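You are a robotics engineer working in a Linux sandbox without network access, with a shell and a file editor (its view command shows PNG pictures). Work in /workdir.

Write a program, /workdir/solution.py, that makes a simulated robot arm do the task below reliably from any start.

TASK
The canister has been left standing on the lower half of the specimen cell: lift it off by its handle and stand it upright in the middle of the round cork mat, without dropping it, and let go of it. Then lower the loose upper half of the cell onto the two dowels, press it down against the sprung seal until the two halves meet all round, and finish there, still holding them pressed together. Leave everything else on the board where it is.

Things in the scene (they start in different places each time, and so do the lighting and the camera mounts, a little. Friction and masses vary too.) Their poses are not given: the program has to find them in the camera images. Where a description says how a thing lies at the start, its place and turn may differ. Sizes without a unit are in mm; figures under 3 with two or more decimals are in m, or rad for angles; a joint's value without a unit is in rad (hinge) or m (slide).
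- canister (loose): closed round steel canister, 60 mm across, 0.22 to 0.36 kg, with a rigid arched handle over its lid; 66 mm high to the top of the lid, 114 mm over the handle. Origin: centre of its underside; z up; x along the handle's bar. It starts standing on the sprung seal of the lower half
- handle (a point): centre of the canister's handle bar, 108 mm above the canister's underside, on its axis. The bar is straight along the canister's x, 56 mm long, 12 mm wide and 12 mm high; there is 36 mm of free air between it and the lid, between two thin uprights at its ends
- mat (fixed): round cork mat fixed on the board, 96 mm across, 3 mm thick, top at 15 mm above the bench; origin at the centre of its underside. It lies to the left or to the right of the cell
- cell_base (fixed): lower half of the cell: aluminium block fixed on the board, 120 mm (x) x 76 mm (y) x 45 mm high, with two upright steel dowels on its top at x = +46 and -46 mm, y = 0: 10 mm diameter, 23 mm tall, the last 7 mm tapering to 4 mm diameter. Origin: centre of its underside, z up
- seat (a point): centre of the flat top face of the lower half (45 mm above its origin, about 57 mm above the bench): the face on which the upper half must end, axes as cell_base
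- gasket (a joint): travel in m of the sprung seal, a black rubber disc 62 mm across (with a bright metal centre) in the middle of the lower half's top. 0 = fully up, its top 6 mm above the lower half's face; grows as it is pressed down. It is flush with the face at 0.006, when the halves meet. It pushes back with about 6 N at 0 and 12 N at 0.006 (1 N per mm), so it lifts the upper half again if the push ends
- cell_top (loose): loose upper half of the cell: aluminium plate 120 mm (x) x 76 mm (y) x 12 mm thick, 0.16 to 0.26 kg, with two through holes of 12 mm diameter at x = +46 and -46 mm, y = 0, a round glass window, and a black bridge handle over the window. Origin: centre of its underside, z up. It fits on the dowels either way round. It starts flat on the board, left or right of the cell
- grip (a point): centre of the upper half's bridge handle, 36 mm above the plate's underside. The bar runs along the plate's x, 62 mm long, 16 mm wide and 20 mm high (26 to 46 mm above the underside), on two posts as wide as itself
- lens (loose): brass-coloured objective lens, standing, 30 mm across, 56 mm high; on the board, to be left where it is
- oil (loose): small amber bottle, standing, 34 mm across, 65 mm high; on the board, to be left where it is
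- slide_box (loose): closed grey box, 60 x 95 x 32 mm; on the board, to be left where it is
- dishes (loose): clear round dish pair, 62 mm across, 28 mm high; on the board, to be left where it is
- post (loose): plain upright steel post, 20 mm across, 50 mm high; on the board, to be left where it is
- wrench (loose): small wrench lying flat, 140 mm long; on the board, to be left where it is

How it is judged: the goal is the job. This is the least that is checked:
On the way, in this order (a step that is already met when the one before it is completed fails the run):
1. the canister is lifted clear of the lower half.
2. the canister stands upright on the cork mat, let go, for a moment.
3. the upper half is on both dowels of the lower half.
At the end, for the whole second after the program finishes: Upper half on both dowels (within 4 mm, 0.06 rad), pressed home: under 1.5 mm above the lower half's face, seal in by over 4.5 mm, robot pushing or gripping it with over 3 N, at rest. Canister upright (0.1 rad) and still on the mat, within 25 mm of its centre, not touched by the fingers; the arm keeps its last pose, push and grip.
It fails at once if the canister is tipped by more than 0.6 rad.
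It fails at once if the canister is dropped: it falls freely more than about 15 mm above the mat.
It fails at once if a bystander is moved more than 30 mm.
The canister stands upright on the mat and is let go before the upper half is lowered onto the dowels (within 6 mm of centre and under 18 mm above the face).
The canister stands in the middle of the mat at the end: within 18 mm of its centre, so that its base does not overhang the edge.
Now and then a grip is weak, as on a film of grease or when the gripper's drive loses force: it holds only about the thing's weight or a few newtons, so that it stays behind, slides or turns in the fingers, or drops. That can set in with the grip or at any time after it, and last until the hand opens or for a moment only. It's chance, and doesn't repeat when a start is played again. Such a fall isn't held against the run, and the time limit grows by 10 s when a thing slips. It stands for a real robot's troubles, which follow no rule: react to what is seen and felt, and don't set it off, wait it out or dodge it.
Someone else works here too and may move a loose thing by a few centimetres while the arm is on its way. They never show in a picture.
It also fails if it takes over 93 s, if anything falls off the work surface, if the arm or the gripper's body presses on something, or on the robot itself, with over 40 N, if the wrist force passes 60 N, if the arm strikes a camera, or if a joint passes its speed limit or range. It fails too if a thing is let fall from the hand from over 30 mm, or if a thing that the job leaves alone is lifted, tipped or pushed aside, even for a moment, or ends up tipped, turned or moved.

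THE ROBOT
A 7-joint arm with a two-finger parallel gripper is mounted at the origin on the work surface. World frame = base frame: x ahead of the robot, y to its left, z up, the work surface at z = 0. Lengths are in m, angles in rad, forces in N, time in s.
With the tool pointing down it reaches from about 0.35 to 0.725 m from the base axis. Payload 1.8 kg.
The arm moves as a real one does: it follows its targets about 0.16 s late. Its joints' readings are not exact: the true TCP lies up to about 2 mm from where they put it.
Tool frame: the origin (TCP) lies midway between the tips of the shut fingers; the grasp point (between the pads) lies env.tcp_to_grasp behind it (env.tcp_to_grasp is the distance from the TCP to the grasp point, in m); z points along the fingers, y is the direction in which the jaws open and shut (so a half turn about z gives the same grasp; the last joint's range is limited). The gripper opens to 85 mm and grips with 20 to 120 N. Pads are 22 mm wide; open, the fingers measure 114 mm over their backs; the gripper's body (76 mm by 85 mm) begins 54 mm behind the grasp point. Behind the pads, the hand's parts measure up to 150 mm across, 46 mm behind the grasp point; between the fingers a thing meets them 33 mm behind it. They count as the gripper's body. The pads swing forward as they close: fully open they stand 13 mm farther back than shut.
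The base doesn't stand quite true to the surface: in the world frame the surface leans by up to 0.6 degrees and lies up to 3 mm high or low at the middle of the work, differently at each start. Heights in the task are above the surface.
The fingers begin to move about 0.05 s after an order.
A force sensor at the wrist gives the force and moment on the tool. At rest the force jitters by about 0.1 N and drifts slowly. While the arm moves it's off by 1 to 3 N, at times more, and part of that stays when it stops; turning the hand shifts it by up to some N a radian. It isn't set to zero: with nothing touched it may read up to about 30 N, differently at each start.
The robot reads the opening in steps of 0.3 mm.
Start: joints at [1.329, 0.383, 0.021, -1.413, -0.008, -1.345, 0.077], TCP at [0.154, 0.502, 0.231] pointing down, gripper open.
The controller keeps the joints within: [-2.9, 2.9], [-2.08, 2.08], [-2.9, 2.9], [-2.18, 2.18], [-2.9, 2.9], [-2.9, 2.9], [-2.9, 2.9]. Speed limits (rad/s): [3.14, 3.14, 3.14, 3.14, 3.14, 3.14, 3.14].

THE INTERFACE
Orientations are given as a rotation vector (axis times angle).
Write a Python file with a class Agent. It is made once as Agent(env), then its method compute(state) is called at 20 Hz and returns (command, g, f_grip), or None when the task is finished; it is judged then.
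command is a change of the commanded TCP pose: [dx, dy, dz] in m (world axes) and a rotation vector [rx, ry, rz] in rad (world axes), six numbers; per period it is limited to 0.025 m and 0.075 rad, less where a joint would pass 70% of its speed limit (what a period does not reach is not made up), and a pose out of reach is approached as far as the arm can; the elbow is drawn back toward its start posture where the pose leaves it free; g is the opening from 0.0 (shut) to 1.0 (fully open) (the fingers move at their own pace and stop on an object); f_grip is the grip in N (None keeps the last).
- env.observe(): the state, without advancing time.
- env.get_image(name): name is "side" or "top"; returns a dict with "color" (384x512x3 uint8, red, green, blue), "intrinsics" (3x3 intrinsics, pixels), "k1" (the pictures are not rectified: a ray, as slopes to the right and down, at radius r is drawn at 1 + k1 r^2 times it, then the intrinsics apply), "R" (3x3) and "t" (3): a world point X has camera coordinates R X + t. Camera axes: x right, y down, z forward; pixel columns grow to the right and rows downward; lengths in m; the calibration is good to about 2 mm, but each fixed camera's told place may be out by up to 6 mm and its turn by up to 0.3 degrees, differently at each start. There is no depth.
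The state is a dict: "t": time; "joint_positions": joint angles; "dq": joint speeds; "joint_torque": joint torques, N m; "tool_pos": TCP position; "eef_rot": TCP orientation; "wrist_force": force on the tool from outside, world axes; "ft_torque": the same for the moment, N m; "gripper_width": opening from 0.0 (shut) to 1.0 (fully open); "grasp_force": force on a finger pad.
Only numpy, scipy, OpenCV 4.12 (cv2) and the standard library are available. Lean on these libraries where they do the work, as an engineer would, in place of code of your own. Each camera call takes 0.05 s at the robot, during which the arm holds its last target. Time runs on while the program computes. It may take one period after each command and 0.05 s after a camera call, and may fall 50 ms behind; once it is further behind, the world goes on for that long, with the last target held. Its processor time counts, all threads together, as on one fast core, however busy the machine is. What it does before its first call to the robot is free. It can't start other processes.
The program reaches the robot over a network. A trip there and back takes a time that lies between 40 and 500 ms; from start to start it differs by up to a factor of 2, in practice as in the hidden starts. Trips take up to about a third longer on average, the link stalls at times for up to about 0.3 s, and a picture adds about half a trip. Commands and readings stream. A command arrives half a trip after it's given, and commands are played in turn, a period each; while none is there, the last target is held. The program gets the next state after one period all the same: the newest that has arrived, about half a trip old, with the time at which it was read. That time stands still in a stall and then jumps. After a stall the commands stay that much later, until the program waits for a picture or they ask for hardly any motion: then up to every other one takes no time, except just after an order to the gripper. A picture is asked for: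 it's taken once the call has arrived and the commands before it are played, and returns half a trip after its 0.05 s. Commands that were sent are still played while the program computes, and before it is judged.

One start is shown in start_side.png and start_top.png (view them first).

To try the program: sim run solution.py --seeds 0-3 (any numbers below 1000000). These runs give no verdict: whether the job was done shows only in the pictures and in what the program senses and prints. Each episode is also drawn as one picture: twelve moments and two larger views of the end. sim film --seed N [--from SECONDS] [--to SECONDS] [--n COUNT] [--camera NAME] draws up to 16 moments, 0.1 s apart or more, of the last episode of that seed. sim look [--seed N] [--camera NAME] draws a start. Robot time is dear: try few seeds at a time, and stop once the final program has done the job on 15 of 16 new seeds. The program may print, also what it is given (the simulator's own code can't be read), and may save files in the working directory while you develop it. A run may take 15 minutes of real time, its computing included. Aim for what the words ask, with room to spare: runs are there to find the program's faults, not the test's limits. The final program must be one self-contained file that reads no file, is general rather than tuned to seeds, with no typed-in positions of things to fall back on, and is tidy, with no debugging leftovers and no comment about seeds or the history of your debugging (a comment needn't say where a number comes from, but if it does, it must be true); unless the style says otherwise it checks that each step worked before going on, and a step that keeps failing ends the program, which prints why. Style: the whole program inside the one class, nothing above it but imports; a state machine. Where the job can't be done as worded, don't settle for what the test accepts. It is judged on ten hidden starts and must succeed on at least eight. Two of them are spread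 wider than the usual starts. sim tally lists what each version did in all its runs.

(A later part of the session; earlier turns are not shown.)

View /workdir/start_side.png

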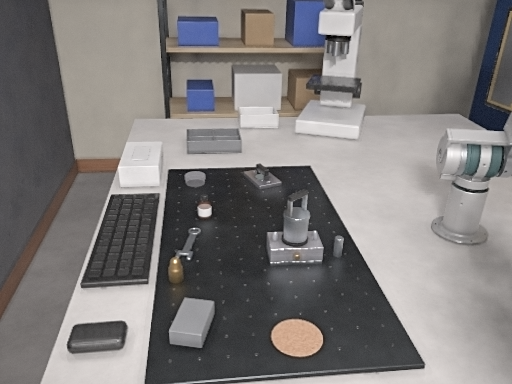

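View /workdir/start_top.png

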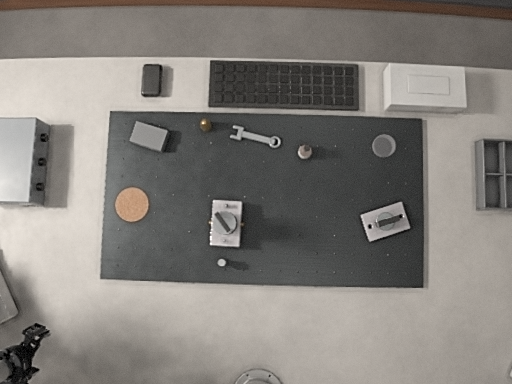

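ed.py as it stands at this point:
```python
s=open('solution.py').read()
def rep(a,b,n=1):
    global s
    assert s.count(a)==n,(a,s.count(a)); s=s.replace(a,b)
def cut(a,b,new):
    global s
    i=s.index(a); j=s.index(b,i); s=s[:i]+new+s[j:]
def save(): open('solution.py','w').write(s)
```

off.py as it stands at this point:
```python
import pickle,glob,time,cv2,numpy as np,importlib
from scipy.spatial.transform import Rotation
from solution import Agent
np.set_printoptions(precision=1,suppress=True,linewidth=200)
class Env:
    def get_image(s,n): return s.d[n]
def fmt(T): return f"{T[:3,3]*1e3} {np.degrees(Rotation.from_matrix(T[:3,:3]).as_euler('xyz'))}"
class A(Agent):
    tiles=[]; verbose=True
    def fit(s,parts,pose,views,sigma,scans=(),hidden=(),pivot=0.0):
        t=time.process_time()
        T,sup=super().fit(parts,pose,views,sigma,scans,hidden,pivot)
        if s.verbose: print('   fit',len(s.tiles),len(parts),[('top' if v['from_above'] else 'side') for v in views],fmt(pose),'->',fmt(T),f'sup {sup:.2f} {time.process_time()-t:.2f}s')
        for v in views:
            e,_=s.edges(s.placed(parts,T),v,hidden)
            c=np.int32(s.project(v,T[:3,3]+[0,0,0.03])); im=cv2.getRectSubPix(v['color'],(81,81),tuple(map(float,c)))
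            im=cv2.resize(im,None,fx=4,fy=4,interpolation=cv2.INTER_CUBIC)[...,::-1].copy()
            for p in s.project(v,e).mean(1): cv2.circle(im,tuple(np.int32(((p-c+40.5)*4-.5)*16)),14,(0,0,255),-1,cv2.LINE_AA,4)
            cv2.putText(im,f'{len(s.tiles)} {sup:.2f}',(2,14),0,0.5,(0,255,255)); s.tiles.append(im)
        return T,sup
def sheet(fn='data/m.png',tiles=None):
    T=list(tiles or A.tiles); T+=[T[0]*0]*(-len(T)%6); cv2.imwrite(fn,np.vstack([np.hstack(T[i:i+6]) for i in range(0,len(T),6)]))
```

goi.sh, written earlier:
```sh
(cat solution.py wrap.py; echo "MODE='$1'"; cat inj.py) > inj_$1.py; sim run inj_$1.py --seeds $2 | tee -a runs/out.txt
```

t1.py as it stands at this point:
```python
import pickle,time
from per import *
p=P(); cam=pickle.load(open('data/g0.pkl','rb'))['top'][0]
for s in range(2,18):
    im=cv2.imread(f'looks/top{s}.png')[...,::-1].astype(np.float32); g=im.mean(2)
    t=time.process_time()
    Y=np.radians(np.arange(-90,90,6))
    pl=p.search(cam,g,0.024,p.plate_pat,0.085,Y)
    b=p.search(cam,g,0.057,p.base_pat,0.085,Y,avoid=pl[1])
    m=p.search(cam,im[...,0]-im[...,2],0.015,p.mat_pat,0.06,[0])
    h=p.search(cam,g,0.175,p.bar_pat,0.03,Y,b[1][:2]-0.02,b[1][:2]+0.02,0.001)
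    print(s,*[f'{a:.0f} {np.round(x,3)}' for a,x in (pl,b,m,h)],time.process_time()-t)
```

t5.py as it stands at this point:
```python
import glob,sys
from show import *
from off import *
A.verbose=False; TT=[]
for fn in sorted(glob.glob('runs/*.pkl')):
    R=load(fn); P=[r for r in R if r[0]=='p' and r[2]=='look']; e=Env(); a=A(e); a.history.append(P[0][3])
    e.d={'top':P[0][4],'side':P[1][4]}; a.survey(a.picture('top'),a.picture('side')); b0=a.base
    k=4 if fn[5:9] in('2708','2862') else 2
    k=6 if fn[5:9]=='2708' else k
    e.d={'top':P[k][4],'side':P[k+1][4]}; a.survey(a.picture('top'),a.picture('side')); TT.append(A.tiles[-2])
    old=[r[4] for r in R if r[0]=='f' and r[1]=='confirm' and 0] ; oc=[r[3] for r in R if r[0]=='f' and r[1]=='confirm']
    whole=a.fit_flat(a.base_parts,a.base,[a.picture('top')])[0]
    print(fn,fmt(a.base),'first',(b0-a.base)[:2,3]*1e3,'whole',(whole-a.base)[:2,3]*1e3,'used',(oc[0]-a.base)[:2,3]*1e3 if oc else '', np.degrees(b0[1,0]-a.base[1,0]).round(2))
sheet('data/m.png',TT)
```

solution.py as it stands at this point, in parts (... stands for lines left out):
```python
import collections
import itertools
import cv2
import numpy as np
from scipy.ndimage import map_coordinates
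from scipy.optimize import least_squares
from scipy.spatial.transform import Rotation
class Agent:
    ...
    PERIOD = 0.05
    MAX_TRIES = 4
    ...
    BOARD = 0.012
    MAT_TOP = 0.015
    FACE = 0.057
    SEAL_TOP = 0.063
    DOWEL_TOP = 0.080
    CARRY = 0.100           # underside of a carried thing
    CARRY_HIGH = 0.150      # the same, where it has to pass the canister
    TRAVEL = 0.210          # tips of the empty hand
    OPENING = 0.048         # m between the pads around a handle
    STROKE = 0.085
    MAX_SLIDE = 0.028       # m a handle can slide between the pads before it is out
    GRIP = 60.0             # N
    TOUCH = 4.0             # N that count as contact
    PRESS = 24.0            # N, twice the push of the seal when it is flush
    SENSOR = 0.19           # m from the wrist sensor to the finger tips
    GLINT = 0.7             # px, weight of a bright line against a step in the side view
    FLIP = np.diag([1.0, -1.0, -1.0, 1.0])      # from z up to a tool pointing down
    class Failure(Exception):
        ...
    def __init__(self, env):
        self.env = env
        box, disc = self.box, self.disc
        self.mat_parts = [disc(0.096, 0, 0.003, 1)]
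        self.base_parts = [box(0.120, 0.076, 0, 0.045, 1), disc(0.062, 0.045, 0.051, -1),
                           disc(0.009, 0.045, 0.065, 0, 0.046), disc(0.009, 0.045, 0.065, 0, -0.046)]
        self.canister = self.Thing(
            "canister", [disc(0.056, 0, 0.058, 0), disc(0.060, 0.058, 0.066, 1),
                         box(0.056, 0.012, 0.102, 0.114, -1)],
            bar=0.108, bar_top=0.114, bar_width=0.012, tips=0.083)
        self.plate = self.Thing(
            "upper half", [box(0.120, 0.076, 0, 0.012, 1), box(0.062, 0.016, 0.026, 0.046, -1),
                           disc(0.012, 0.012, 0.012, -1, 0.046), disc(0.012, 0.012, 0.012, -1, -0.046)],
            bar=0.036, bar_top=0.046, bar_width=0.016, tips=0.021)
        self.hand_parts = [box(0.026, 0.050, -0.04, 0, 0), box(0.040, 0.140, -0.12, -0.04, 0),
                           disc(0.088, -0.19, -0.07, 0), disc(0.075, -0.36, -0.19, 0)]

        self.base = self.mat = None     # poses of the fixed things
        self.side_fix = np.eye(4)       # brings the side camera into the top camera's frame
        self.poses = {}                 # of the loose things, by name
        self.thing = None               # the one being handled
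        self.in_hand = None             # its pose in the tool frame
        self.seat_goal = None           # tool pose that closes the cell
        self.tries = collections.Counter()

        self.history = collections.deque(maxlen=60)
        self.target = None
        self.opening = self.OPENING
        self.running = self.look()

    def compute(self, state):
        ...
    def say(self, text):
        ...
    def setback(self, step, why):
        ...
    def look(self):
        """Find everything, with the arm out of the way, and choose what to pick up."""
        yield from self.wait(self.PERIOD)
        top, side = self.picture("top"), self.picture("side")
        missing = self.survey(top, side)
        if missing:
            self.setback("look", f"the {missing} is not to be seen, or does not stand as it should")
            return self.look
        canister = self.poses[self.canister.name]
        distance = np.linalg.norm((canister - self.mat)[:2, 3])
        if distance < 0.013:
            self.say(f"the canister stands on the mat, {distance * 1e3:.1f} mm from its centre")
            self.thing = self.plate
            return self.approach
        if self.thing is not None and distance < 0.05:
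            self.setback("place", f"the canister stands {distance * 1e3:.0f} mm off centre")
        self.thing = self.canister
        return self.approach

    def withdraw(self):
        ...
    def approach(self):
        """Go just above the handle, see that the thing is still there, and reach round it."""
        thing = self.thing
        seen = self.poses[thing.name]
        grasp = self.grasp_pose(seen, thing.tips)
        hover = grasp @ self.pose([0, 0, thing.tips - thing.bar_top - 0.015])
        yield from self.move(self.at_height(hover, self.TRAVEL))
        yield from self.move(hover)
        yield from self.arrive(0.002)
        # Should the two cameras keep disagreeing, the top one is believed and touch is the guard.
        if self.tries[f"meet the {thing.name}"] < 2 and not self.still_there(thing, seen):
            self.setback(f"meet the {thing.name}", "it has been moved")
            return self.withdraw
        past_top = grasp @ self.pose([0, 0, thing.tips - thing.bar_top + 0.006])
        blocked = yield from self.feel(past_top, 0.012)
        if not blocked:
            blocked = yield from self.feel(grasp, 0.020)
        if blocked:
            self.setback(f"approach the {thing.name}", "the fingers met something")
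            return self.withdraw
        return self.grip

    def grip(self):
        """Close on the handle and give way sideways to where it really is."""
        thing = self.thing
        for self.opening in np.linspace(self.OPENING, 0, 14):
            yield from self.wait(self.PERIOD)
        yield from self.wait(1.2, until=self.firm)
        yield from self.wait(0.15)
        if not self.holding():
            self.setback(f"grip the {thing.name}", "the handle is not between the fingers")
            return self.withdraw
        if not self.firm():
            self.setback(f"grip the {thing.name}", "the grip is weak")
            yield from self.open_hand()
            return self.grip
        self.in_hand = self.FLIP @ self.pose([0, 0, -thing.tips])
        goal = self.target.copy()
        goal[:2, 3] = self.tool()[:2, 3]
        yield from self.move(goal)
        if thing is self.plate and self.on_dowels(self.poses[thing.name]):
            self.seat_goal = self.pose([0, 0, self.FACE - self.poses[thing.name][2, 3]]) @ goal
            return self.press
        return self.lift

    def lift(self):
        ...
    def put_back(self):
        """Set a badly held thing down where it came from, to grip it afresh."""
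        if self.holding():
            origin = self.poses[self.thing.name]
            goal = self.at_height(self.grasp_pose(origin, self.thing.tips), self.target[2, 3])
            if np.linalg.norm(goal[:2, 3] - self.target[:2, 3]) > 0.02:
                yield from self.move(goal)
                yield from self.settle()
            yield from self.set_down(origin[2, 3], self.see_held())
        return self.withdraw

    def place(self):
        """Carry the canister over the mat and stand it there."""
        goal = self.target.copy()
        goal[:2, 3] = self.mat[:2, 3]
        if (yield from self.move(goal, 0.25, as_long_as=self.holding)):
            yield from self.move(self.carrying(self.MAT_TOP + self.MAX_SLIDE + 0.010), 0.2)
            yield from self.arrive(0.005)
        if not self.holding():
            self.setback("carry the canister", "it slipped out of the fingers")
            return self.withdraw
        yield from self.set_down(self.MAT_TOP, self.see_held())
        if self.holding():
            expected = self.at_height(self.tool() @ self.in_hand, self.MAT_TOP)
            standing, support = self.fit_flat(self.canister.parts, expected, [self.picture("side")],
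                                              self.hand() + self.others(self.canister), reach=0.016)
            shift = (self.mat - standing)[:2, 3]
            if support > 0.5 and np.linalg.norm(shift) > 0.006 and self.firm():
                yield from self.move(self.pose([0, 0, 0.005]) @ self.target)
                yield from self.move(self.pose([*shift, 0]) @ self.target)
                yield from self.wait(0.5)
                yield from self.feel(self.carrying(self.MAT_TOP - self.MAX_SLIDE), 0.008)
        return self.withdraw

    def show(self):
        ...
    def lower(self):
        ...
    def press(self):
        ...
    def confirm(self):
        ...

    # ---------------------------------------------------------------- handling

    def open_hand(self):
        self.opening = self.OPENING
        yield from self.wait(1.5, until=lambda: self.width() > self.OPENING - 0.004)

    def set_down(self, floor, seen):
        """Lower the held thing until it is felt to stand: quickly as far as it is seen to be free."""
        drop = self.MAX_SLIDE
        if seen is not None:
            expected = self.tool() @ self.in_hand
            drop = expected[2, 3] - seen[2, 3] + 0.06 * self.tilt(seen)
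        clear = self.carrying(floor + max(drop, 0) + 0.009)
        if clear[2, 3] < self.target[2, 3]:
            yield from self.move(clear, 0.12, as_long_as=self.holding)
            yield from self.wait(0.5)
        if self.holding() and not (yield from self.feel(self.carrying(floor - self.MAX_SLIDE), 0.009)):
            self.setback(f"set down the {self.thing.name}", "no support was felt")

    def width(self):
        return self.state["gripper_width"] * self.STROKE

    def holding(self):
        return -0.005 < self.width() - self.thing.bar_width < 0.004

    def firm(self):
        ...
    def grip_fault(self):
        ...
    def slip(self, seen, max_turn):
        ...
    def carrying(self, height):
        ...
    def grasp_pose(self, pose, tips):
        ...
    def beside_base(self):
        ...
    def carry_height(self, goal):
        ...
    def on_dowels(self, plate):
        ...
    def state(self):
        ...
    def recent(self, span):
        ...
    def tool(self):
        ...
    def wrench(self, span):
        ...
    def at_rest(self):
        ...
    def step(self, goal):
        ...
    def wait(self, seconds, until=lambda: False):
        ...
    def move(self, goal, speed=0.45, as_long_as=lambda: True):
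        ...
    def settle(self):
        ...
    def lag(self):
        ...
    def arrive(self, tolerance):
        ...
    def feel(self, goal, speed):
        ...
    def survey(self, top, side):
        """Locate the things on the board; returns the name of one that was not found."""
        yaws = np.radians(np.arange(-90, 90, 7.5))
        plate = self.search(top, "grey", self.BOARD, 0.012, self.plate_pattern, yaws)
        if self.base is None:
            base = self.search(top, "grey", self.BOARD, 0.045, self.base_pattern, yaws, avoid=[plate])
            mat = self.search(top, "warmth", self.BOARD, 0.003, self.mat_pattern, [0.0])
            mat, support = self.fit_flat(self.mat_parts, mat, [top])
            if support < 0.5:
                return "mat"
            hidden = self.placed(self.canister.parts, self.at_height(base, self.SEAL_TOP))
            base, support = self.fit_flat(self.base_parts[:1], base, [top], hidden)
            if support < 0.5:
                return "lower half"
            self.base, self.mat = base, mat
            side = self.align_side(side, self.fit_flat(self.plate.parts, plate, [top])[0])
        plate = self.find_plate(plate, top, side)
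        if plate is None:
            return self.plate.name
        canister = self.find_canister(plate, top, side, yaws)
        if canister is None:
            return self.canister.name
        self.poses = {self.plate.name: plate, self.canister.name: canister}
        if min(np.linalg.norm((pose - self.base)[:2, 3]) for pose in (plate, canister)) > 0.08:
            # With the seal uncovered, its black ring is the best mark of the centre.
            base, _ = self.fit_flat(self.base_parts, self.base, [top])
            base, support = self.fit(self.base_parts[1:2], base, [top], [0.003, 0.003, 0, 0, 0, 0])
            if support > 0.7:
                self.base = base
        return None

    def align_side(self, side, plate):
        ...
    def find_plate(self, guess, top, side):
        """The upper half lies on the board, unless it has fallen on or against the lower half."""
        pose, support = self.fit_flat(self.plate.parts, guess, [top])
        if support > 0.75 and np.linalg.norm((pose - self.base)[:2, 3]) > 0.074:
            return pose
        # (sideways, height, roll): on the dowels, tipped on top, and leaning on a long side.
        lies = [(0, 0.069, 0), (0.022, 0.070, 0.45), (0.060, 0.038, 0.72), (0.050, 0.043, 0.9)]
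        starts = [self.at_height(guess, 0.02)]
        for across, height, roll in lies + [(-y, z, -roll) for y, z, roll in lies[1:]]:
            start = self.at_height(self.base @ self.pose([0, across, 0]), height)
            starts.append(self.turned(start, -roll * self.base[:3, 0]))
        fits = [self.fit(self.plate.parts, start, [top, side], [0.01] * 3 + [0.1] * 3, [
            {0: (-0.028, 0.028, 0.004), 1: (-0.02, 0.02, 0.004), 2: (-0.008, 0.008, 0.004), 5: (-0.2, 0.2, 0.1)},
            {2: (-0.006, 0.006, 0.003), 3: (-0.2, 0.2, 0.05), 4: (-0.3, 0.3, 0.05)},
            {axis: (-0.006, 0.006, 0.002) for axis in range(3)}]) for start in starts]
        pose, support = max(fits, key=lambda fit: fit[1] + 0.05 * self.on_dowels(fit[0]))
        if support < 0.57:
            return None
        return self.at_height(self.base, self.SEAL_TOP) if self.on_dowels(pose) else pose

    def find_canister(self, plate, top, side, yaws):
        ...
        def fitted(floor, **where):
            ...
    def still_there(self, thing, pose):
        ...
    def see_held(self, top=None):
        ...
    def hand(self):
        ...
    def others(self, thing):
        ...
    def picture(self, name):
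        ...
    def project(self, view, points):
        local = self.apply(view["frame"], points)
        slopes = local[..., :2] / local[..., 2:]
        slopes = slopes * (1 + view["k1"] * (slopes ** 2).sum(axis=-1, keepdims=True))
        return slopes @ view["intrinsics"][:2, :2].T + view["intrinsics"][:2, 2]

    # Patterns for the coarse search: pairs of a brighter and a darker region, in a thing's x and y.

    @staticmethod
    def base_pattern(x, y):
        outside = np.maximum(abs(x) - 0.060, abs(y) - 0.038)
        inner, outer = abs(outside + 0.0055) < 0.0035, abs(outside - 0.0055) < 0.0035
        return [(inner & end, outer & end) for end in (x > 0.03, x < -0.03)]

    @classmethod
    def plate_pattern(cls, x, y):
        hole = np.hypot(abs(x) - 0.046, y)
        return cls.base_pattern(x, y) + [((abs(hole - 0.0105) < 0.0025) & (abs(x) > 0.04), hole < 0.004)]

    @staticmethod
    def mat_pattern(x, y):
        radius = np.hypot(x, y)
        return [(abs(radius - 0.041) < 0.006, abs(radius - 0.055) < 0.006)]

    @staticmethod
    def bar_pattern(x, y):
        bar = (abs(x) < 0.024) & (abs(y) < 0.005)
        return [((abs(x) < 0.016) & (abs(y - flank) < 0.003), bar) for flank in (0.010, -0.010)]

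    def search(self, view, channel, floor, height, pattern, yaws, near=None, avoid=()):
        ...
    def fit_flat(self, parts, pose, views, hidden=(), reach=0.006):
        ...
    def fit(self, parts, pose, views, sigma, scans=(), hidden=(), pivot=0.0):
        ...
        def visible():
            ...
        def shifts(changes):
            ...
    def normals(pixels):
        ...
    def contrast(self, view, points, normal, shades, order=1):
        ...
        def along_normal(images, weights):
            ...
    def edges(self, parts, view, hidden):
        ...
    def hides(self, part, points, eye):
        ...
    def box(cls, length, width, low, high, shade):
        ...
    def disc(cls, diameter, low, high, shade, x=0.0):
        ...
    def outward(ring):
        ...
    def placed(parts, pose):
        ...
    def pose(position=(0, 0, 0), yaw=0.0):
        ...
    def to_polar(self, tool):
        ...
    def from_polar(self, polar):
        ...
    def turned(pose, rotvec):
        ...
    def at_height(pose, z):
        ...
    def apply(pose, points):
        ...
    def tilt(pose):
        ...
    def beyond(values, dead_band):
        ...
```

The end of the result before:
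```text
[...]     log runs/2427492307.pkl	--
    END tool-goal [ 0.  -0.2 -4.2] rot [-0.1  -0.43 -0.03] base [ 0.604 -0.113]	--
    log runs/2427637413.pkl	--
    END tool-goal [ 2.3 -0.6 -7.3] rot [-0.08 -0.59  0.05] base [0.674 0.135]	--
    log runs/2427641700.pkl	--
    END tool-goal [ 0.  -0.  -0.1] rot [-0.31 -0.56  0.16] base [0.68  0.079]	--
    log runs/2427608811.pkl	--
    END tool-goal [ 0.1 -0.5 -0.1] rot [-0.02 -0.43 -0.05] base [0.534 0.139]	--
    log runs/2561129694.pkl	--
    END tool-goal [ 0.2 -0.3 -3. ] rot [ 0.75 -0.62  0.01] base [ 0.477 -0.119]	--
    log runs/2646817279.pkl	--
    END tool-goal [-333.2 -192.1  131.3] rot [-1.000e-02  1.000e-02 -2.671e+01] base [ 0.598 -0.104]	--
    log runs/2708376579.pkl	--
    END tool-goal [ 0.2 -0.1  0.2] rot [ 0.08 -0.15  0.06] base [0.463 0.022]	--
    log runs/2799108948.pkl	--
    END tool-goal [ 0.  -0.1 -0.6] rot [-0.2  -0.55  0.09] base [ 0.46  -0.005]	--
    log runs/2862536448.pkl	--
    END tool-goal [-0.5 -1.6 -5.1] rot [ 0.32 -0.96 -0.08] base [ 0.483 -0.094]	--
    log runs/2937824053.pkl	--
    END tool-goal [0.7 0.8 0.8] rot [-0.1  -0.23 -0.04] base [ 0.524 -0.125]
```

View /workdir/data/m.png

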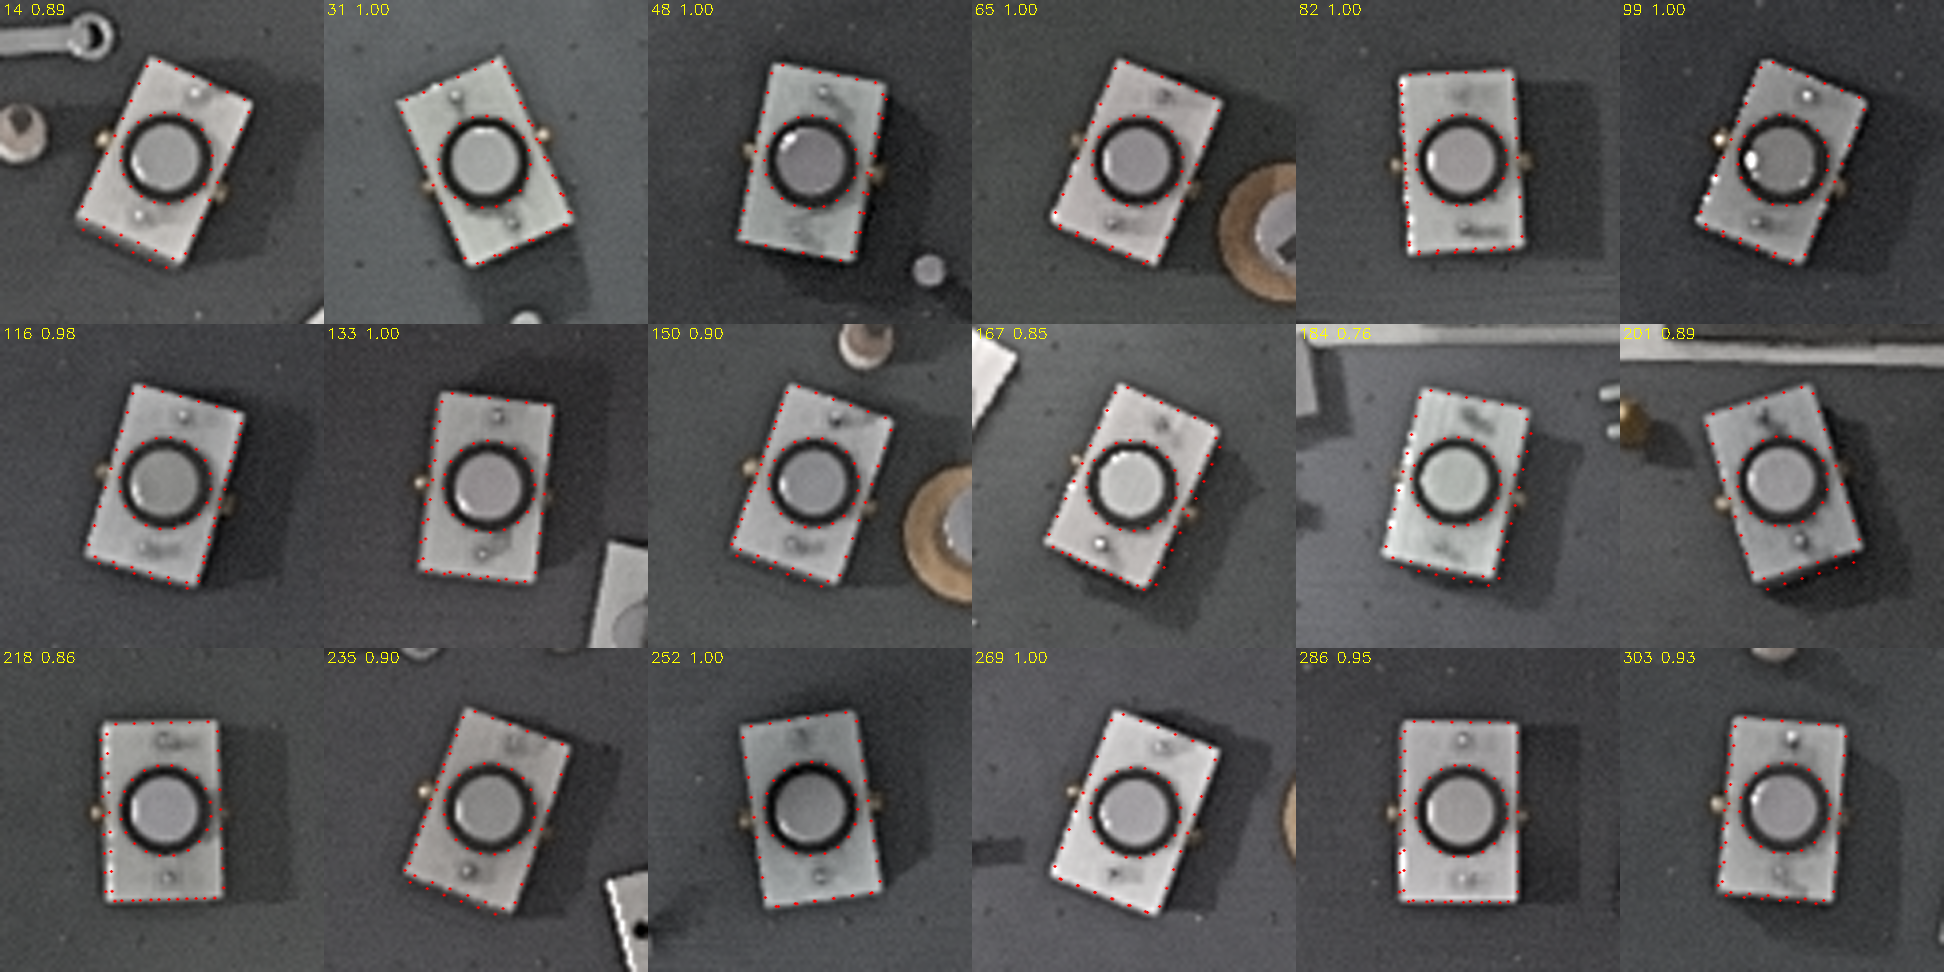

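```bash
cd /workdir; python3 - <<'E'
from ed import *
rep('''            if support < 0.5:
                return "lower half"''','''            if support < 0.4:
                return "lower half"''')
save()
E
for s in $(seq 30 77); do p=$(sim look --seed $s --camera top | awk '{print $2}'); cp $p looks/top$s.png; done
cat > t6.py <<'E'
from off import *
cam=pickle.load(open('data/g0.pkl','rb'))['top'][0]; A.verbose=False; TT=[]; S=[]
for s in [*range(2,18),*range(30,78)]:
    e=Env(); e.d={'top':dict(cam,color=cv2.imread(f'looks/top{s}.png')[...,::-1].copy())}; a=A(e); top=a.picture('top')
    yaws=np.radians(np.arange(-90,90,7.5))
    pl=a.search(top,'grey',a.BOARD,.012,a.plate_pattern,yaws); b=a.search(top,'grey',a.BOARD,.045,a.base_pattern,yaws,avoid=[pl]); m=a.search(top,'warmth',a.BOARD,.003,a.mat_pattern,[0.])
    m,s1=a.fit_flat(a.mat_parts,m,[top]); b,s2=a.fit_flat(a.base_parts[:1],b,[top],a.placed(a.canister.parts,a.at_height(b,.063))); pl,s3=a.fit_flat(a.plate.parts,pl,[top])
    c,s4=a.fit_flat(a.canister.parts,a.search(top,'grey',.063,.112,a.bar_pattern,yaws,near=b),[top],reach=.024); TT.append(cv2.resize(A.tiles[-1],(216,216)))
    d=lambda p,q:np.linalg.norm((p-q)[:2,3])*1e3
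    S.append([s,s1,s2,s3,s4,d(c,b),d(pl,b),d(m,b),d(pl,m),np.degrees(np.arctan2(b[1,0],b[0,0])),np.hypot(*b[:2,3]),np.hypot(*pl[:2,3]),(pl-b)[1,3]*(m-b)[1,3]>0])
S=np.array(S); np.set_printoptions(precision=2); print(S.min(0),S.max(0),sep='\n'); 
for k in (2,3,4,6,7,8): print(k,S[np.argsort(S[:,k])[:4]][:,[0,k]].ravel())
for k in (5,10,11): print(k,S[np.argsort(-S[:,k])[:4]][:,[0,k]].ravel())
cv2.imwrite('data/m.png',np.vstack([np.hstack(TT[i:i+8]) for i in range(0,64,8)]))
E
python3 t6.py; sh goi.sh tips 21
```

View /workdir/data/m.png

```text
[  2.     0.99   0.64   0.87   0.41   0.38 126.99 115.01 364.   -25.37   0.44   0.45   0.  ]
[ 77.     1.     1.     1.     0.81  13.77 483.48 500.36 710.89  25.21   0.71   0.74   0.  ]
2 [13.    0.64 35.    0.71 45.    0.73 51.    0.74]
3 [34.    0.87 11.    0.87 73.    0.88 44.    0.89]
4 [ 5.    0.41 46.    0.47 45.    0.47 13.    0.49]
6 [ 50.   126.99  61.   142.42   6.   150.1   72.   159.86]
7 [  4.   115.01  10.   117.13  68.   124.05  74.   131.13]
8 [ 61.   364.     4.   371.44  17.   382.52  57.   406.05]
5 [45.   13.77 60.   10.45 76.    9.36 13.    7.89]
10 [14.    0.71 13.    0.69 51.    0.65 10.    0.64]
11 [10.    0.74 68.    0.71 14.    0.71 44.    0.7 ]
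seed 21: ran (104.9 s, 4.29 s of it while the program computed)
  peaks (forces smoothed over 0.04 s; joint_speed as a share of its limit): {'wrist_N': 23.15, 'joint_speed': 0.31}
  printed:
    log runs/3341626965.pkl
      0.0 s  > approach
     10.3 s  > grip
     11.6 s  > lift
     13.2 s  lift the canister: the grip weakened for a moment
     15.3 s  > place
     26.4 s  > withdraw
     30.9 s  > look
     31.0 s  the canister stands on the mat, 2.6 mm from its centre
     31.0 s  > approach
     40.0 s  > grip
     41.0 s  > lift
     43.3 s  > show
     46.6 s  > lower
     50.5 s  INJECT tips
     50.5 s  > press
     52.4 s  press: the upper half slipped out of the fingers
     52.4 s  > withdraw
     55.9 s  > look
     55.9 s  the canister stands on the mat, 2.6 mm from its centre
     55.9 s  > approach
     65.6 s  > grip
     66.8 s  > lift
     67.5 s  lift the upper half: the grip is weak
     67.5 s  > put_back
     69.6 s  > withdraw
     73.2 s  > look
     73.2 s  the canister stands on the mat, 2.7 mm from its centre
     73.2 s  > approach
     82.8 s  > grip
     84.0 s  > lift
     86.7 s  > show
     89.5 s  > lower
     93.5 s  > press
    102.8 s  > confirm
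    103.4 s  done: the cell is shut and held (seen -1.5 mm from the face)
    END tool-goal [-0.2 -1.2 -3.8] rot [-0.08  0.09  0.07] base [ 0.598 -0.104]
seed 21 drawn, picture: /workdir/pics/film_23_21.png
1 run
```

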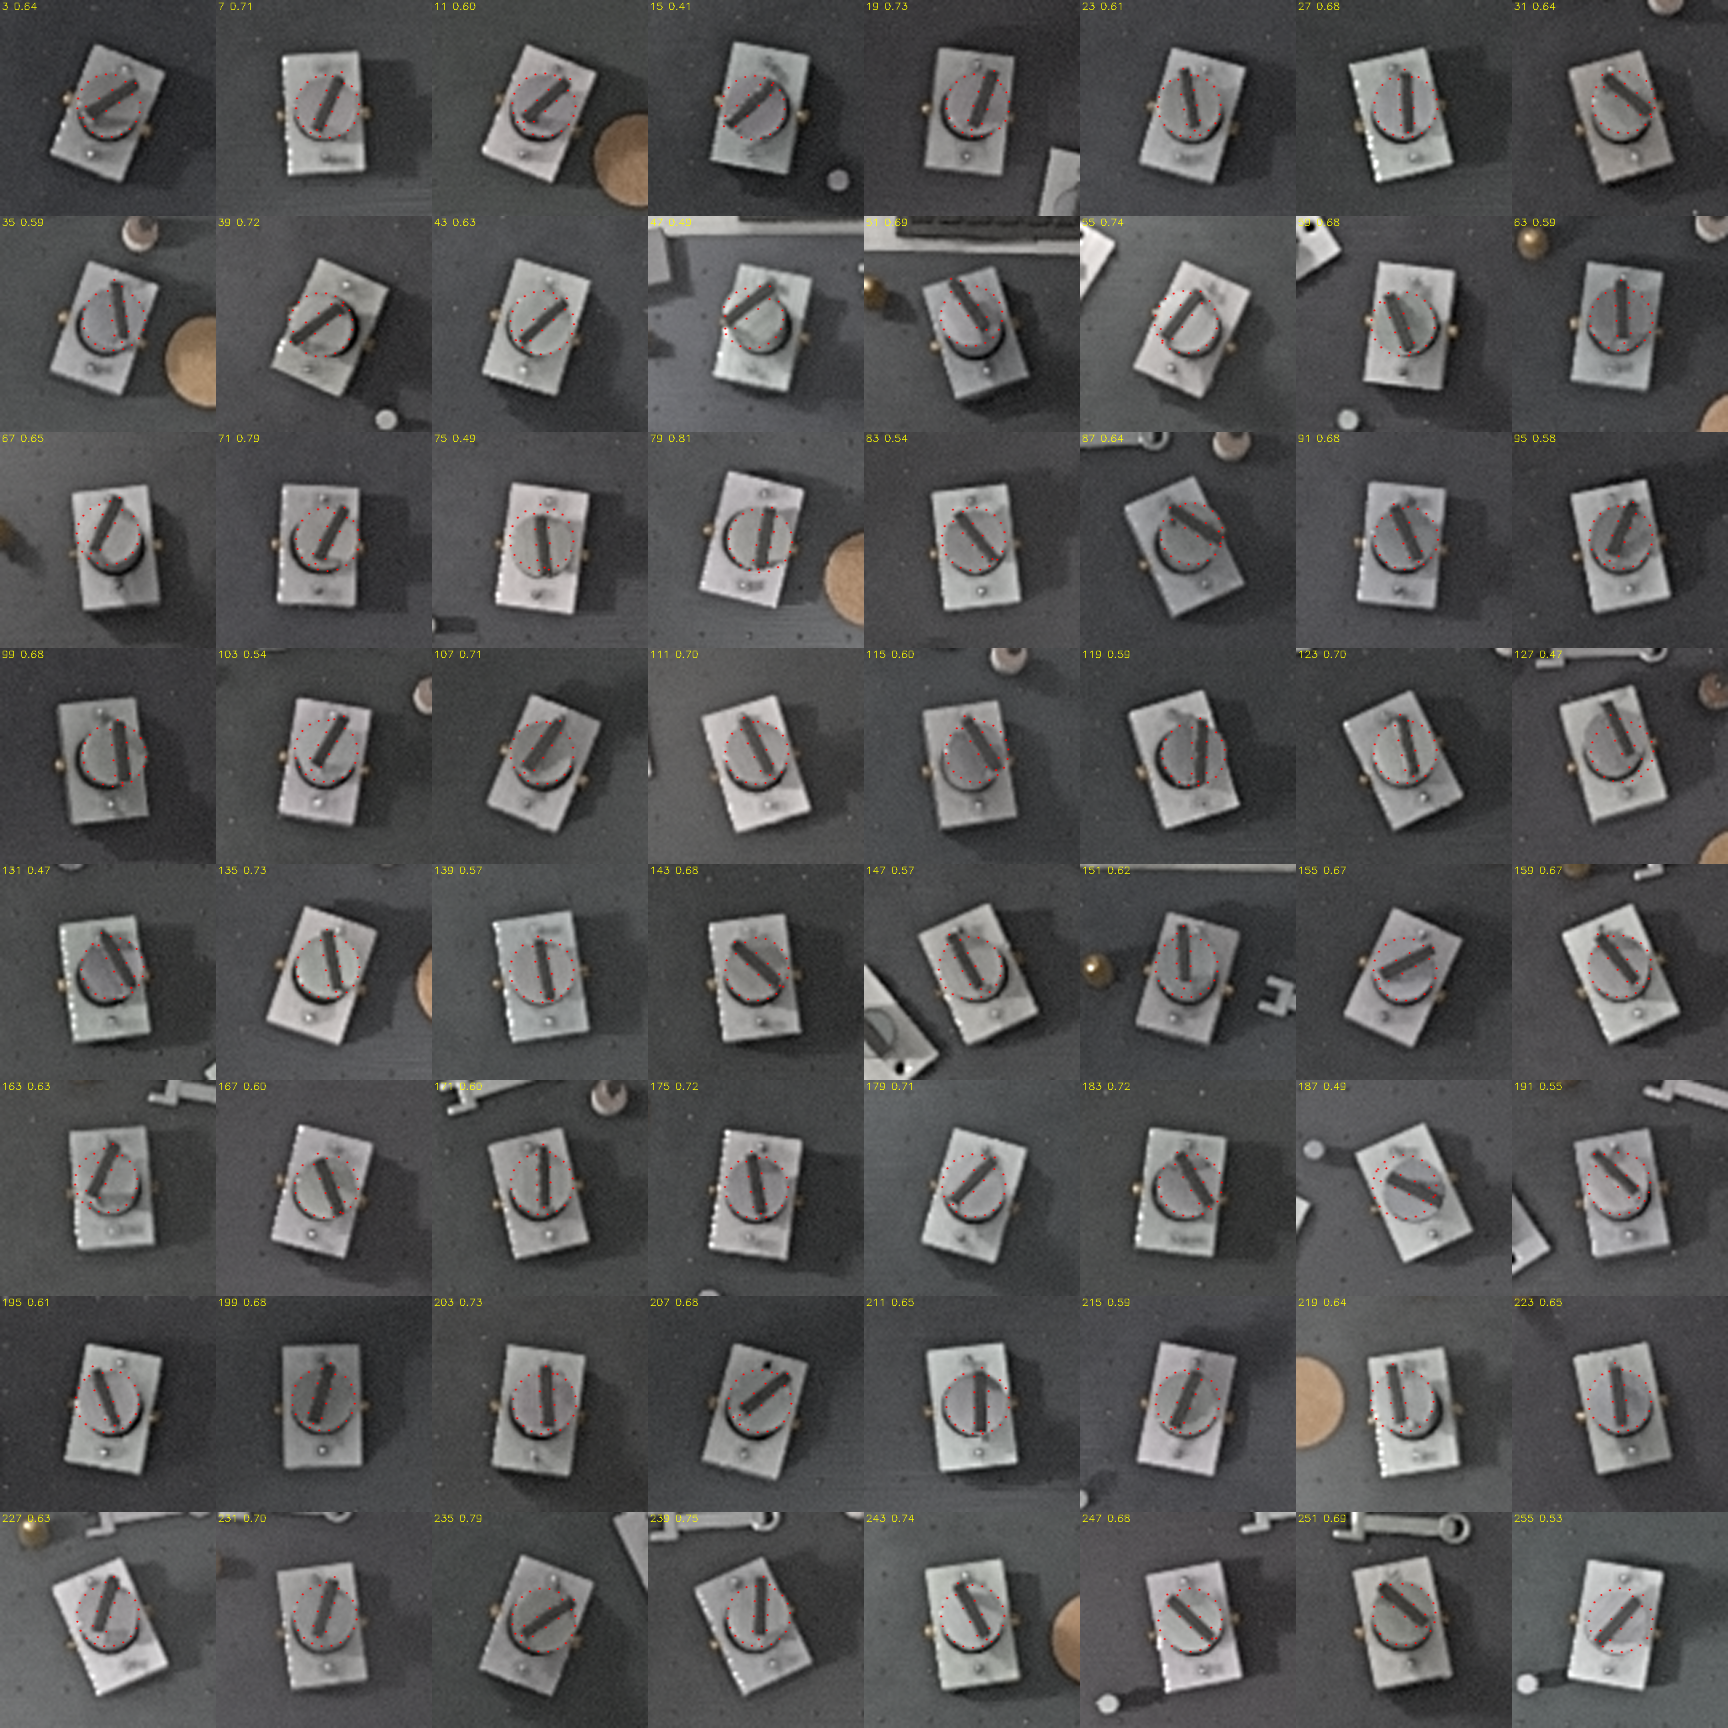

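```bash
cd /workdir; python3 - <<'E'
from ed import *
cut("        if self.holding():\n            origin = self.poses[self.thing.name]","    def place(",'''        if not self.holding():
            return self.withdraw
        origin = self.poses[self.thing.name]
        goal = self.at_height(self.grasp_pose(origin, self.thing.tips), self.target[2, 3])
        if self.apart(goal, self.target) > 0.02:
            yield from self.move(goal, 0.25, as_long_as=self.holding)
            yield from self.settle()
        stands = yield from self.set_down(origin[2, 3])
        if not stands or self.tilt(origin) > 0.05:
            return self.withdraw
        yield from self.open_hand()
        return self.approach

''')
rep('''        yield from self.move(self.at_height(hover, self.TRAVEL))
''','''        if self.apart(hover, self.target) > 0.02:
            yield from self.move(self.at_height(hover, self.TRAVEL))
''')
cut("        if not self.holding():\n            self.setback(\"carry the canister\"","    def show(",'''        if not (yield from self.set_down(self.MAT_TOP)):
            self.setback("place", "the canister was lost or did not come to stand")
            return self.withdraw
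        return self.centre

    def centre(self):
        """Before letting go, shift the canister if it is seen to stand off the mat's centre."""
        expected = self.at_height(self.tool() @ self.in_hand, self.MAT_TOP)
        standing, support = self.fit_flat(self.canister.parts, expected, [self.picture("side")],
                                          self.hand() + self.others(self.canister), reach=0.016)
        if support > 0.5 and self.apart(standing, self.mat) > 0.006 and self.firm():
            yield from self.move(self.pose([0, 0, 0.005]) @ self.target)
            yield from self.move(self.pose((self.mat - standing)[:3, 3] * [1, 1, 0]) @ self.target)
            yield from self.wait(0.5)
            yield from self.feel(self.carrying(self.MAT_TOP - self.MAX_SLIDE), 0.008)
        return self.withdraw

''')
cut("    def set_down(","    def width(",'''    def set_down(self, floor):
        """Lower the held thing, quickly as far as it is seen to be free; True once it is felt to stand."""
        if not self.holding():
            return False
        seen = self.see_held()
        hanging = self.MAX_SLIDE
        if seen is not None:
            hanging = (self.tool() @ self.in_hand - seen)[2, 3] + 0.06 * self.tilt(seen)
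        clear = self.carrying(floor + max(hanging, 0) + 0.009)
        if clear[2, 3] < self.target[2, 3]:
            yield from self.move(clear, 0.12, as_long_as=self.holding)
            yield from self.wait(0.5)
        return self.holding() and (yield from self.feel(self.carrying(floor - self.MAX_SLIDE), 0.009))

''')
rep('''        for self.opening in np.linspace(self.OPENING, 0, 14):
''','''        for opening in np.linspace(self.OPENING, 0, 14):
            self.opening = opening
''')
rep("np.linalg.norm((canister - self.mat)[:2, 3])","self.apart(self.poses[self.canister.name], self.mat)")
rep("        canister = self.poses[self.canister.name]\n        distance","        distance")
rep("min(np.linalg.norm((pose - self.base)[:2, 3]) for pose in (plate, canister))","min(self.apart(plate, self.base), self.apart(canister, self.base))")
rep("np.linalg.norm((pose - self.base)[:2, 3]) > 0.074","self.apart(pose, self.base) > 0.074")
rep('''    @staticmethod
    def tilt(''','''    @staticmethod
    def apart(one, other):
        return np.linalg.norm((one - other)[:2, 3])

    @staticmethod
    def tilt(''')
rep("        self.side_fix = np.eye(4) ","        self.top_eye = None             # where the top camera is\n        self.side_fix = np.eye(4) ")
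rep("        self.in_hand = self.FLIP @ self.pose([0, 0, -thing.tips])\n","")
rep("        self.in_hand = None             # its pose in the tool frame\n","")
rep('''    def width(self):''','''    @property
    def in_hand(self):
        """Pose of the held thing in the tool frame, if it has not slipped."""
        return self.FLIP @ self.pose([0, 0, -self.thing.tips])

    def width(self):''')
save()
E
sed -i 's/a.thing=t; a.in_hand=.*/a.thing=t/' t3.py; sed -n 1,330p solution.py; awk 'length>120' solution.py; python3 -m pyflakes solution.py
```

```text
import collections
import itertools

import cv2
import numpy as np
from scipy.ndimage import map_coordinates
from scipy.optimize import least_squares
from scipy.spatial.transform import Rotation


class Agent:
    """Stands the canister on the mat, then closes the specimen cell and holds it shut.

    A state machine: each state is a generator that yields one arm command per
    period and returns the next state. Poses are 4x4 matrices in m and rad. Things
    are found by fitting the edges of their models to the pictures, in the frame of
    the top camera; what has to be exact is measured relative to the lower half.
    """

    PERIOD = 0.05
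    MAX_TRIES = 4

    # Heights above the bench.
    BOARD = 0.012
    MAT_TOP = 0.015
    FACE = 0.057
    SEAL_TOP = 0.063
    DOWEL_TOP = 0.080
    CARRY = 0.100           # underside of a carried thing
    CARRY_HIGH = 0.150      # the same, where it has to pass the canister
    TRAVEL = 0.210          # tips of the empty hand

    OPENING = 0.048         # m between the pads around a handle
    STROKE = 0.085
    MAX_SLIDE = 0.028       # m a handle can slide between the pads before it is out
    GRIP = 60.0             # N
    TOUCH = 4.0             # N that count as contact
    PRESS = 24.0            # N, twice the push of the seal when it is flush
    SENSOR = 0.19           # m from the wrist sensor to the finger tips
    GLINT = 0.7             # px, weight of a bright line against a step in the side view

    FLIP = np.diag([1.0, -1.0, -1.0, 1.0])      # from z up to a tool pointing down

    class Failure(Exception):
        """The job cannot go on; the text says why."""

    # A convex upright prism in a frame of its own. Its shade tells whether it looks
    # brighter (1) or darker (-1) than what is round it from above, or neither (0).
    Part = collections.namedtuple("Part", "ring low high shade frame")
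    # bar: height of the handle's centre; tips: height of the finger tips when gripped.
    Thing = collections.namedtuple("Thing", "name parts bar bar_top bar_width tips")

    def __init__(self, env):
        self.env = env
        box, disc = self.box, self.disc
        self.mat_parts = [disc(0.096, 0, 0.003, 1)]
        self.base_parts = [box(0.120, 0.076, 0, 0.045, 1), disc(0.062, 0.045, 0.051, -1),
                           disc(0.009, 0.045, 0.065, 0, 0.046), disc(0.009, 0.045, 0.065, 0, -0.046)]
        self.canister = self.Thing(
            "canister", [disc(0.056, 0, 0.058, 0), disc(0.060, 0.058, 0.066, 1),
                         box(0.056, 0.012, 0.102, 0.114, -1)],
            bar=0.108, bar_top=0.114, bar_width=0.012, tips=0.083)
        self.plate = self.Thing(
            "upper half", [box(0.120, 0.076, 0, 0.012, 1), box(0.062, 0.016, 0.026, 0.046, -1),
                           disc(0.012, 0.012, 0.012, -1, 0.046), disc(0.012, 0.012, 0.012, -1, -0.046)],
            bar=0.036, bar_top=0.046, bar_width=0.016, tips=0.021)
        self.hand_parts = [box(0.026, 0.050, -0.04, 0, 0), box(0.040, 0.140, -0.12, -0.04, 0),
                           disc(0.088, -0.19, -0.07, 0), disc(0.075, -0.36, -0.19, 0)]

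        self.base = self.mat = None     # poses of the fixed things
        self.top_eye = None             # where the top camera is
        self.side_fix = np.eye(4)       # brings the side camera into the top camera's frame
        self.poses = {}                 # of the loose things, by name
        self.thing = None               # the one being handled
        self.seat_goal = None           # tool pose that closes the cell
        self.tries = collections.Counter()

        self.history = collections.deque(maxlen=60)
        self.target = None
        self.opening = self.OPENING
        self.running = self.look()

    def compute(self, state):
        if not self.history or state["t"] > self.history[-1]["t"]:
            self.history.append(state)
        if self.target is None:
            self.target = self.tool()
        while True:
            try:
                return next(self.running), self.opening / self.STROKE, self.GRIP
            except StopIteration as end:
                if end.value is None:
                    return None
                self.running = end.value()
            except self.Failure as why:
                self.say(f"giving up: {why}")
                return None

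    def say(self, text):
        print(f"{self.state['t']:5.1f} s  {text}")

    def setback(self, step, why):
        """Count a failed step; one that keeps failing ends the program."""
        self.tries[step] += 1
        if self.tries[step] >= self.MAX_TRIES:
            raise self.Failure(f"'{step}' failed {self.MAX_TRIES} times, last because {why}")
        self.say(f"{step}: {why}")

    # ------------------------------------------------------------------ states

    def look(self):
        """Find everything, with the arm out of the way, and choose what to pick up."""
        yield from self.wait(self.PERIOD)
        top, side = self.picture("top"), self.picture("side")
        missing = self.survey(top, side)
        if missing:
            self.setback("look", f"the {missing} is not to be seen, or does not stand as it should")
            return self.look
        distance = self.apart(self.poses[self.canister.name], self.mat)
        if distance < 0.013:
            self.say(f"the canister stands on the mat, {distance * 1e3:.1f} mm from its centre")
            self.thing = self.plate
            return self.approach
        if self.thing is not None and distance < 0.05:
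            self.setback("place", f"the canister stands {distance * 1e3:.0f} mm off centre")
        self.thing = self.canister
        return self.approach

    def withdraw(self):
        """Let go, rise and take the arm out of both cameras' view of the board."""
        yield from self.open_hand()
        yield from self.move(self.at_height(self.target, self.TRAVEL))
        y = np.copysign(0.29, self.poses[self.plate.name][1, 3])
        yield from self.move(self.pose([0.26, y, self.TRAVEL], np.arctan2(y, 0.26)) @ self.FLIP)
        yield from self.wait(0.3)
        return self.look

    def approach(self):
        """Go just above the handle, see that the thing is still there, and reach round it."""
        thing = self.thing
        seen = self.poses[thing.name]
        grasp = self.grasp_pose(seen, thing.tips)
        hover = grasp @ self.pose([0, 0, thing.tips - thing.bar_top - 0.015])
        if self.apart(hover, self.target) > 0.02:
            yield from self.move(self.at_height(hover, self.TRAVEL))
        yield from self.move(hover)
        yield from self.arrive(0.002)
        # Should the two cameras keep disagreeing, the top one is believed and touch is the guard.
        if self.tries[f"meet the {thing.name}"] < 2 and not self.still_there(thing, seen):
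            self.setback(f"meet the {thing.name}", "it has been moved")
            return self.withdraw
        past_top = grasp @ self.pose([0, 0, thing.tips - thing.bar_top + 0.006])
        blocked = yield from self.feel(past_top, 0.012)
        if not blocked:
            blocked = yield from self.feel(grasp, 0.020)
        if blocked:
            self.setback(f"approach the {thing.name}", "the fingers met something")
            return self.withdraw
        return self.grip

    def grip(self):
        """Close on the handle and give way sideways to where it really is."""
        thing = self.thing
        for opening in np.linspace(self.OPENING, 0, 14):
            self.opening = opening
            yield from self.wait(self.PERIOD)
        yield from self.wait(1.2, until=self.firm)
        yield from self.wait(0.15)
        if not self.holding():
            self.setback(f"grip the {thing.name}", "the handle is not between the fingers")
            return self.withdraw
        if not self.firm():
            self.setback(f"grip the {thing.name}", "the grip is weak")
            yield from self.open_hand()
            return self.grip
        goal = self.target.copy()
        goal[:2, 3] = self.tool()[:2, 3]
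        yield from self.move(goal)
        if thing is self.plate and self.on_dowels(self.poses[thing.name]):
            self.seat_goal = self.pose([0, 0, self.FACE - self.poses[thing.name][2, 3]]) @ goal
            return self.press
        return self.lift

    def lift(self):
        """Lift straight up and see that the thing has come along."""
        thing = self.thing
        origin = self.poses[thing.name]
        goal = self.carrying(max(self.CARRY, origin[2, 3] + 0.03) + 0.04 * self.tilt(origin))
        raised = ((yield from self.move(self.pose([0, 0, 0.006]) @ self.target, 0.02, as_long_as=self.firm))
                  and (yield from self.move(goal, 0.15, as_long_as=self.firm)))
        yield from self.settle()
        fault = self.grip_fault() or self.slip(self.see_held(), 0.15)
        if fault:
            self.setback(f"lift the {thing.name}", fault)
            return self.put_back
        if not raised:
            self.setback(f"lift the {thing.name}", "the grip weakened for a moment")
            return self.lift
        return self.place if thing is self.canister else self.show

    def put_back(self):
        """Set a badly held thing down where it came from, to grip it afresh."""
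        if not self.holding():
            return self.withdraw
        origin = self.poses[self.thing.name]
        goal = self.at_height(self.grasp_pose(origin, self.thing.tips), self.target[2, 3])
        if self.apart(goal, self.target) > 0.02:
            yield from self.move(goal, 0.25, as_long_as=self.holding)
            yield from self.settle()
        stands = yield from self.set_down(origin[2, 3])
        if not stands or self.tilt(origin) > 0.05:
            return self.withdraw
        yield from self.open_hand()
        return self.approach

    def place(self):
        """Carry the canister over the mat and stand it there."""
        goal = self.target.copy()
        goal[:2, 3] = self.mat[:2, 3]
        if (yield from self.move(goal, 0.25, as_long_as=self.holding)):
            yield from self.move(self.carrying(self.MAT_TOP + self.MAX_SLIDE + 0.010), 0.2)
            yield from self.arrive(0.005)
        if not (yield from self.set_down(self.MAT_TOP)):
            self.setback("place", "the canister was lost or did not come to stand")
            return self.withdraw
        return self.centre

    def centre(self):
        """Before letting go, shift the canister if it is seen to stand off the mat's centre."""
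        expected = self.at_height(self.tool() @ self.in_hand, self.MAT_TOP)
        standing, support = self.fit_flat(self.canister.parts, expected, [self.picture("side")],
                                          self.hand() + self.others(self.canister), reach=0.016)
        if support > 0.5 and self.apart(standing, self.mat) > 0.006 and self.firm():
            yield from self.move(self.pose([0, 0, 0.005]) @ self.target)
            yield from self.move(self.pose((self.mat - standing)[:3, 3] * [1, 1, 0]) @ self.target)
            yield from self.wait(0.5)
            yield from self.feel(self.carrying(self.MAT_TOP - self.MAX_SLIDE), 0.008)
        return self.withdraw

    def show(self):
        """Measure the held upper half next to the lower half, with the wrist leaning out of view."""
        level = self.beside_base()
        rise = max(self.target[2, 3], self.carry_height(level) + self.plate.tips)
        eye = self.top_eye - level[:3, 3]
        lean = max(np.arctan2(eye[1], eye[2]) + 0.22, 0.0)
        leaning = self.turned(self.at_height(level, rise + 0.045 * lean), [-lean, 0, 0])
        if rise > self.target[2, 3] + 0.005:
            yield from self.move(self.at_height(self.target, rise))
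        kept = yield from self.move(leaning, 0.25, as_long_as=self.holding)
        if kept:
            yield from self.arrive(0.002)
        seen = self.see_held(self.picture("top")) if self.holding() else None
        fault = self.grip_fault() or self.slip(seen, 0.07)
        if fault:
            self.setback("carry the upper half", fault)
            return self.put_back
        expected = self.tool() @ self.in_hand
        goal = self.at_height(self.base, self.FACE)
        if seen[:2, 0] @ goal[:2, 0] < 0:
            goal = goal @ self.pose(yaw=np.pi)
        goal[:3, 3] -= seen[:3, 3] - expected[:3, 3]
        self.seat_goal = goal @ np.linalg.inv(self.in_hand)
        return self.lower

    def lower(self):
        """Bring the holes over the dowels; after a miss, aim a little to one side."""
        misses = self.tries["thread"]
        aside = 0.003 * (misses > 1) * (-1) ** misses
        above = self.pose([0, 0, self.DOWEL_TOP - self.FACE + 0.007]) @ self.seat_goal @ self.pose([0, aside, 0])
        kept = yield from self.move(self.at_height(above, self.target[2, 3]), 0.2, as_long_as=self.holding)
        if not kept:
            self.setback("carry the upper half", "it slipped out of the fingers")
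            return self.withdraw
        yield from self.move(above, 0.05)
        yield from self.arrive(0.0015)
        return self.press

    def press(self):
        """Push down under force control, giving way sideways and in tilt until the faces lie flat."""
        yield from self.wait(0.2)
        zero = self.wrench(0.2)
        deadline = self.state["t"] + 16
        steady_since = None
        while True:
            now = self.state["t"]
            tool = self.tool()
            force, moment = np.split(self.wrench(0.1) - zero, 2)
            moment = moment - np.cross(tool[:3, 2] * (self.SENSOR + self.plate.tips), force)
            gap = tool[2, 3] - self.seat_goal[2, 3]
            if not self.holding():
                self.setback("press", "the upper half slipped out of the fingers")
                return self.withdraw
            if gap > 0.014 and force[2] > 9:
                self.setback("thread", "the holes missed the dowels")
                yield from self.move(self.carrying(self.CARRY), 0.05)
                return self.show
            if gap < -0.02 or now > deadline:
                self.setback("press", "the halves did not come to rest on each other")
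                return self.withdraw

            # Resting on one edge takes more moment than this; lying flat takes less.
            flat = np.all(abs(moment @ tool[:3, :2]) < [0.3, 0.4])
            if not (flat and -4 < force[2] - self.PRESS < 8):
                steady_since = None
            elif steady_since is None:
                steady_since = now
            elif now - steady_since > 0.6 and self.at_rest():
                return self.confirm

            velocity = np.r_[0.0006 * self.beyond(force[:2], 0.7 + 0.12 * abs(force[2])), 0.0003 * (force[2] - self.PRESS)]
            turn = np.r_[0.015 * self.beyond(moment[:2], 0.08), 0] * (force[2] > 14)
            goal = self.pose(np.clip(velocity, -0.008, 0.008) * self.PERIOD) @ self.target
            yield self.step(self.turned(goal, turn * self.PERIOD))

    def confirm(self):
        """Keep pushing, and see in a picture that the cell is shut."""
        before = self.wrench(0.2)[2]
        shut = self.at_height(self.base, self.FACE)
        seen, _ = self.fit(self.plate.parts, shut, [self.picture("side")], [0.003, 0.001, 0.01, 0, 0.03, 0],
                                 [{2: (-0.004, 0.026, 0.001)}], self.hand())
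        yield from self.wait(0.2)
        gap = seen[2, 3] - self.FACE
        if gap > 0.006 or not self.holding():
            self.setback("press", f"the upper half is seen {gap * 1e3:.0f} mm above the face")
            return self.withdraw
        if self.wrench(0.1)[2] < before - 5:
            self.setback("press", "the push gave way")
            return self.withdraw
        self.say(f"done: the cell is shut and held (seen {gap * 1e3:+.1f} mm from the face)")
        return None
            velocity = np.r_[0.0006 * self.beyond(force[:2], 0.7 + 0.12 * abs(force[2])), 0.0003 * (force[2] - self.PRESS)]
            views, scans, sigma = [top, side], [{0: (-0.004, 0.004, 0.002), **sliding}], [0.005, 0.005, 0.005, 0, 0.05, 0.005]
```

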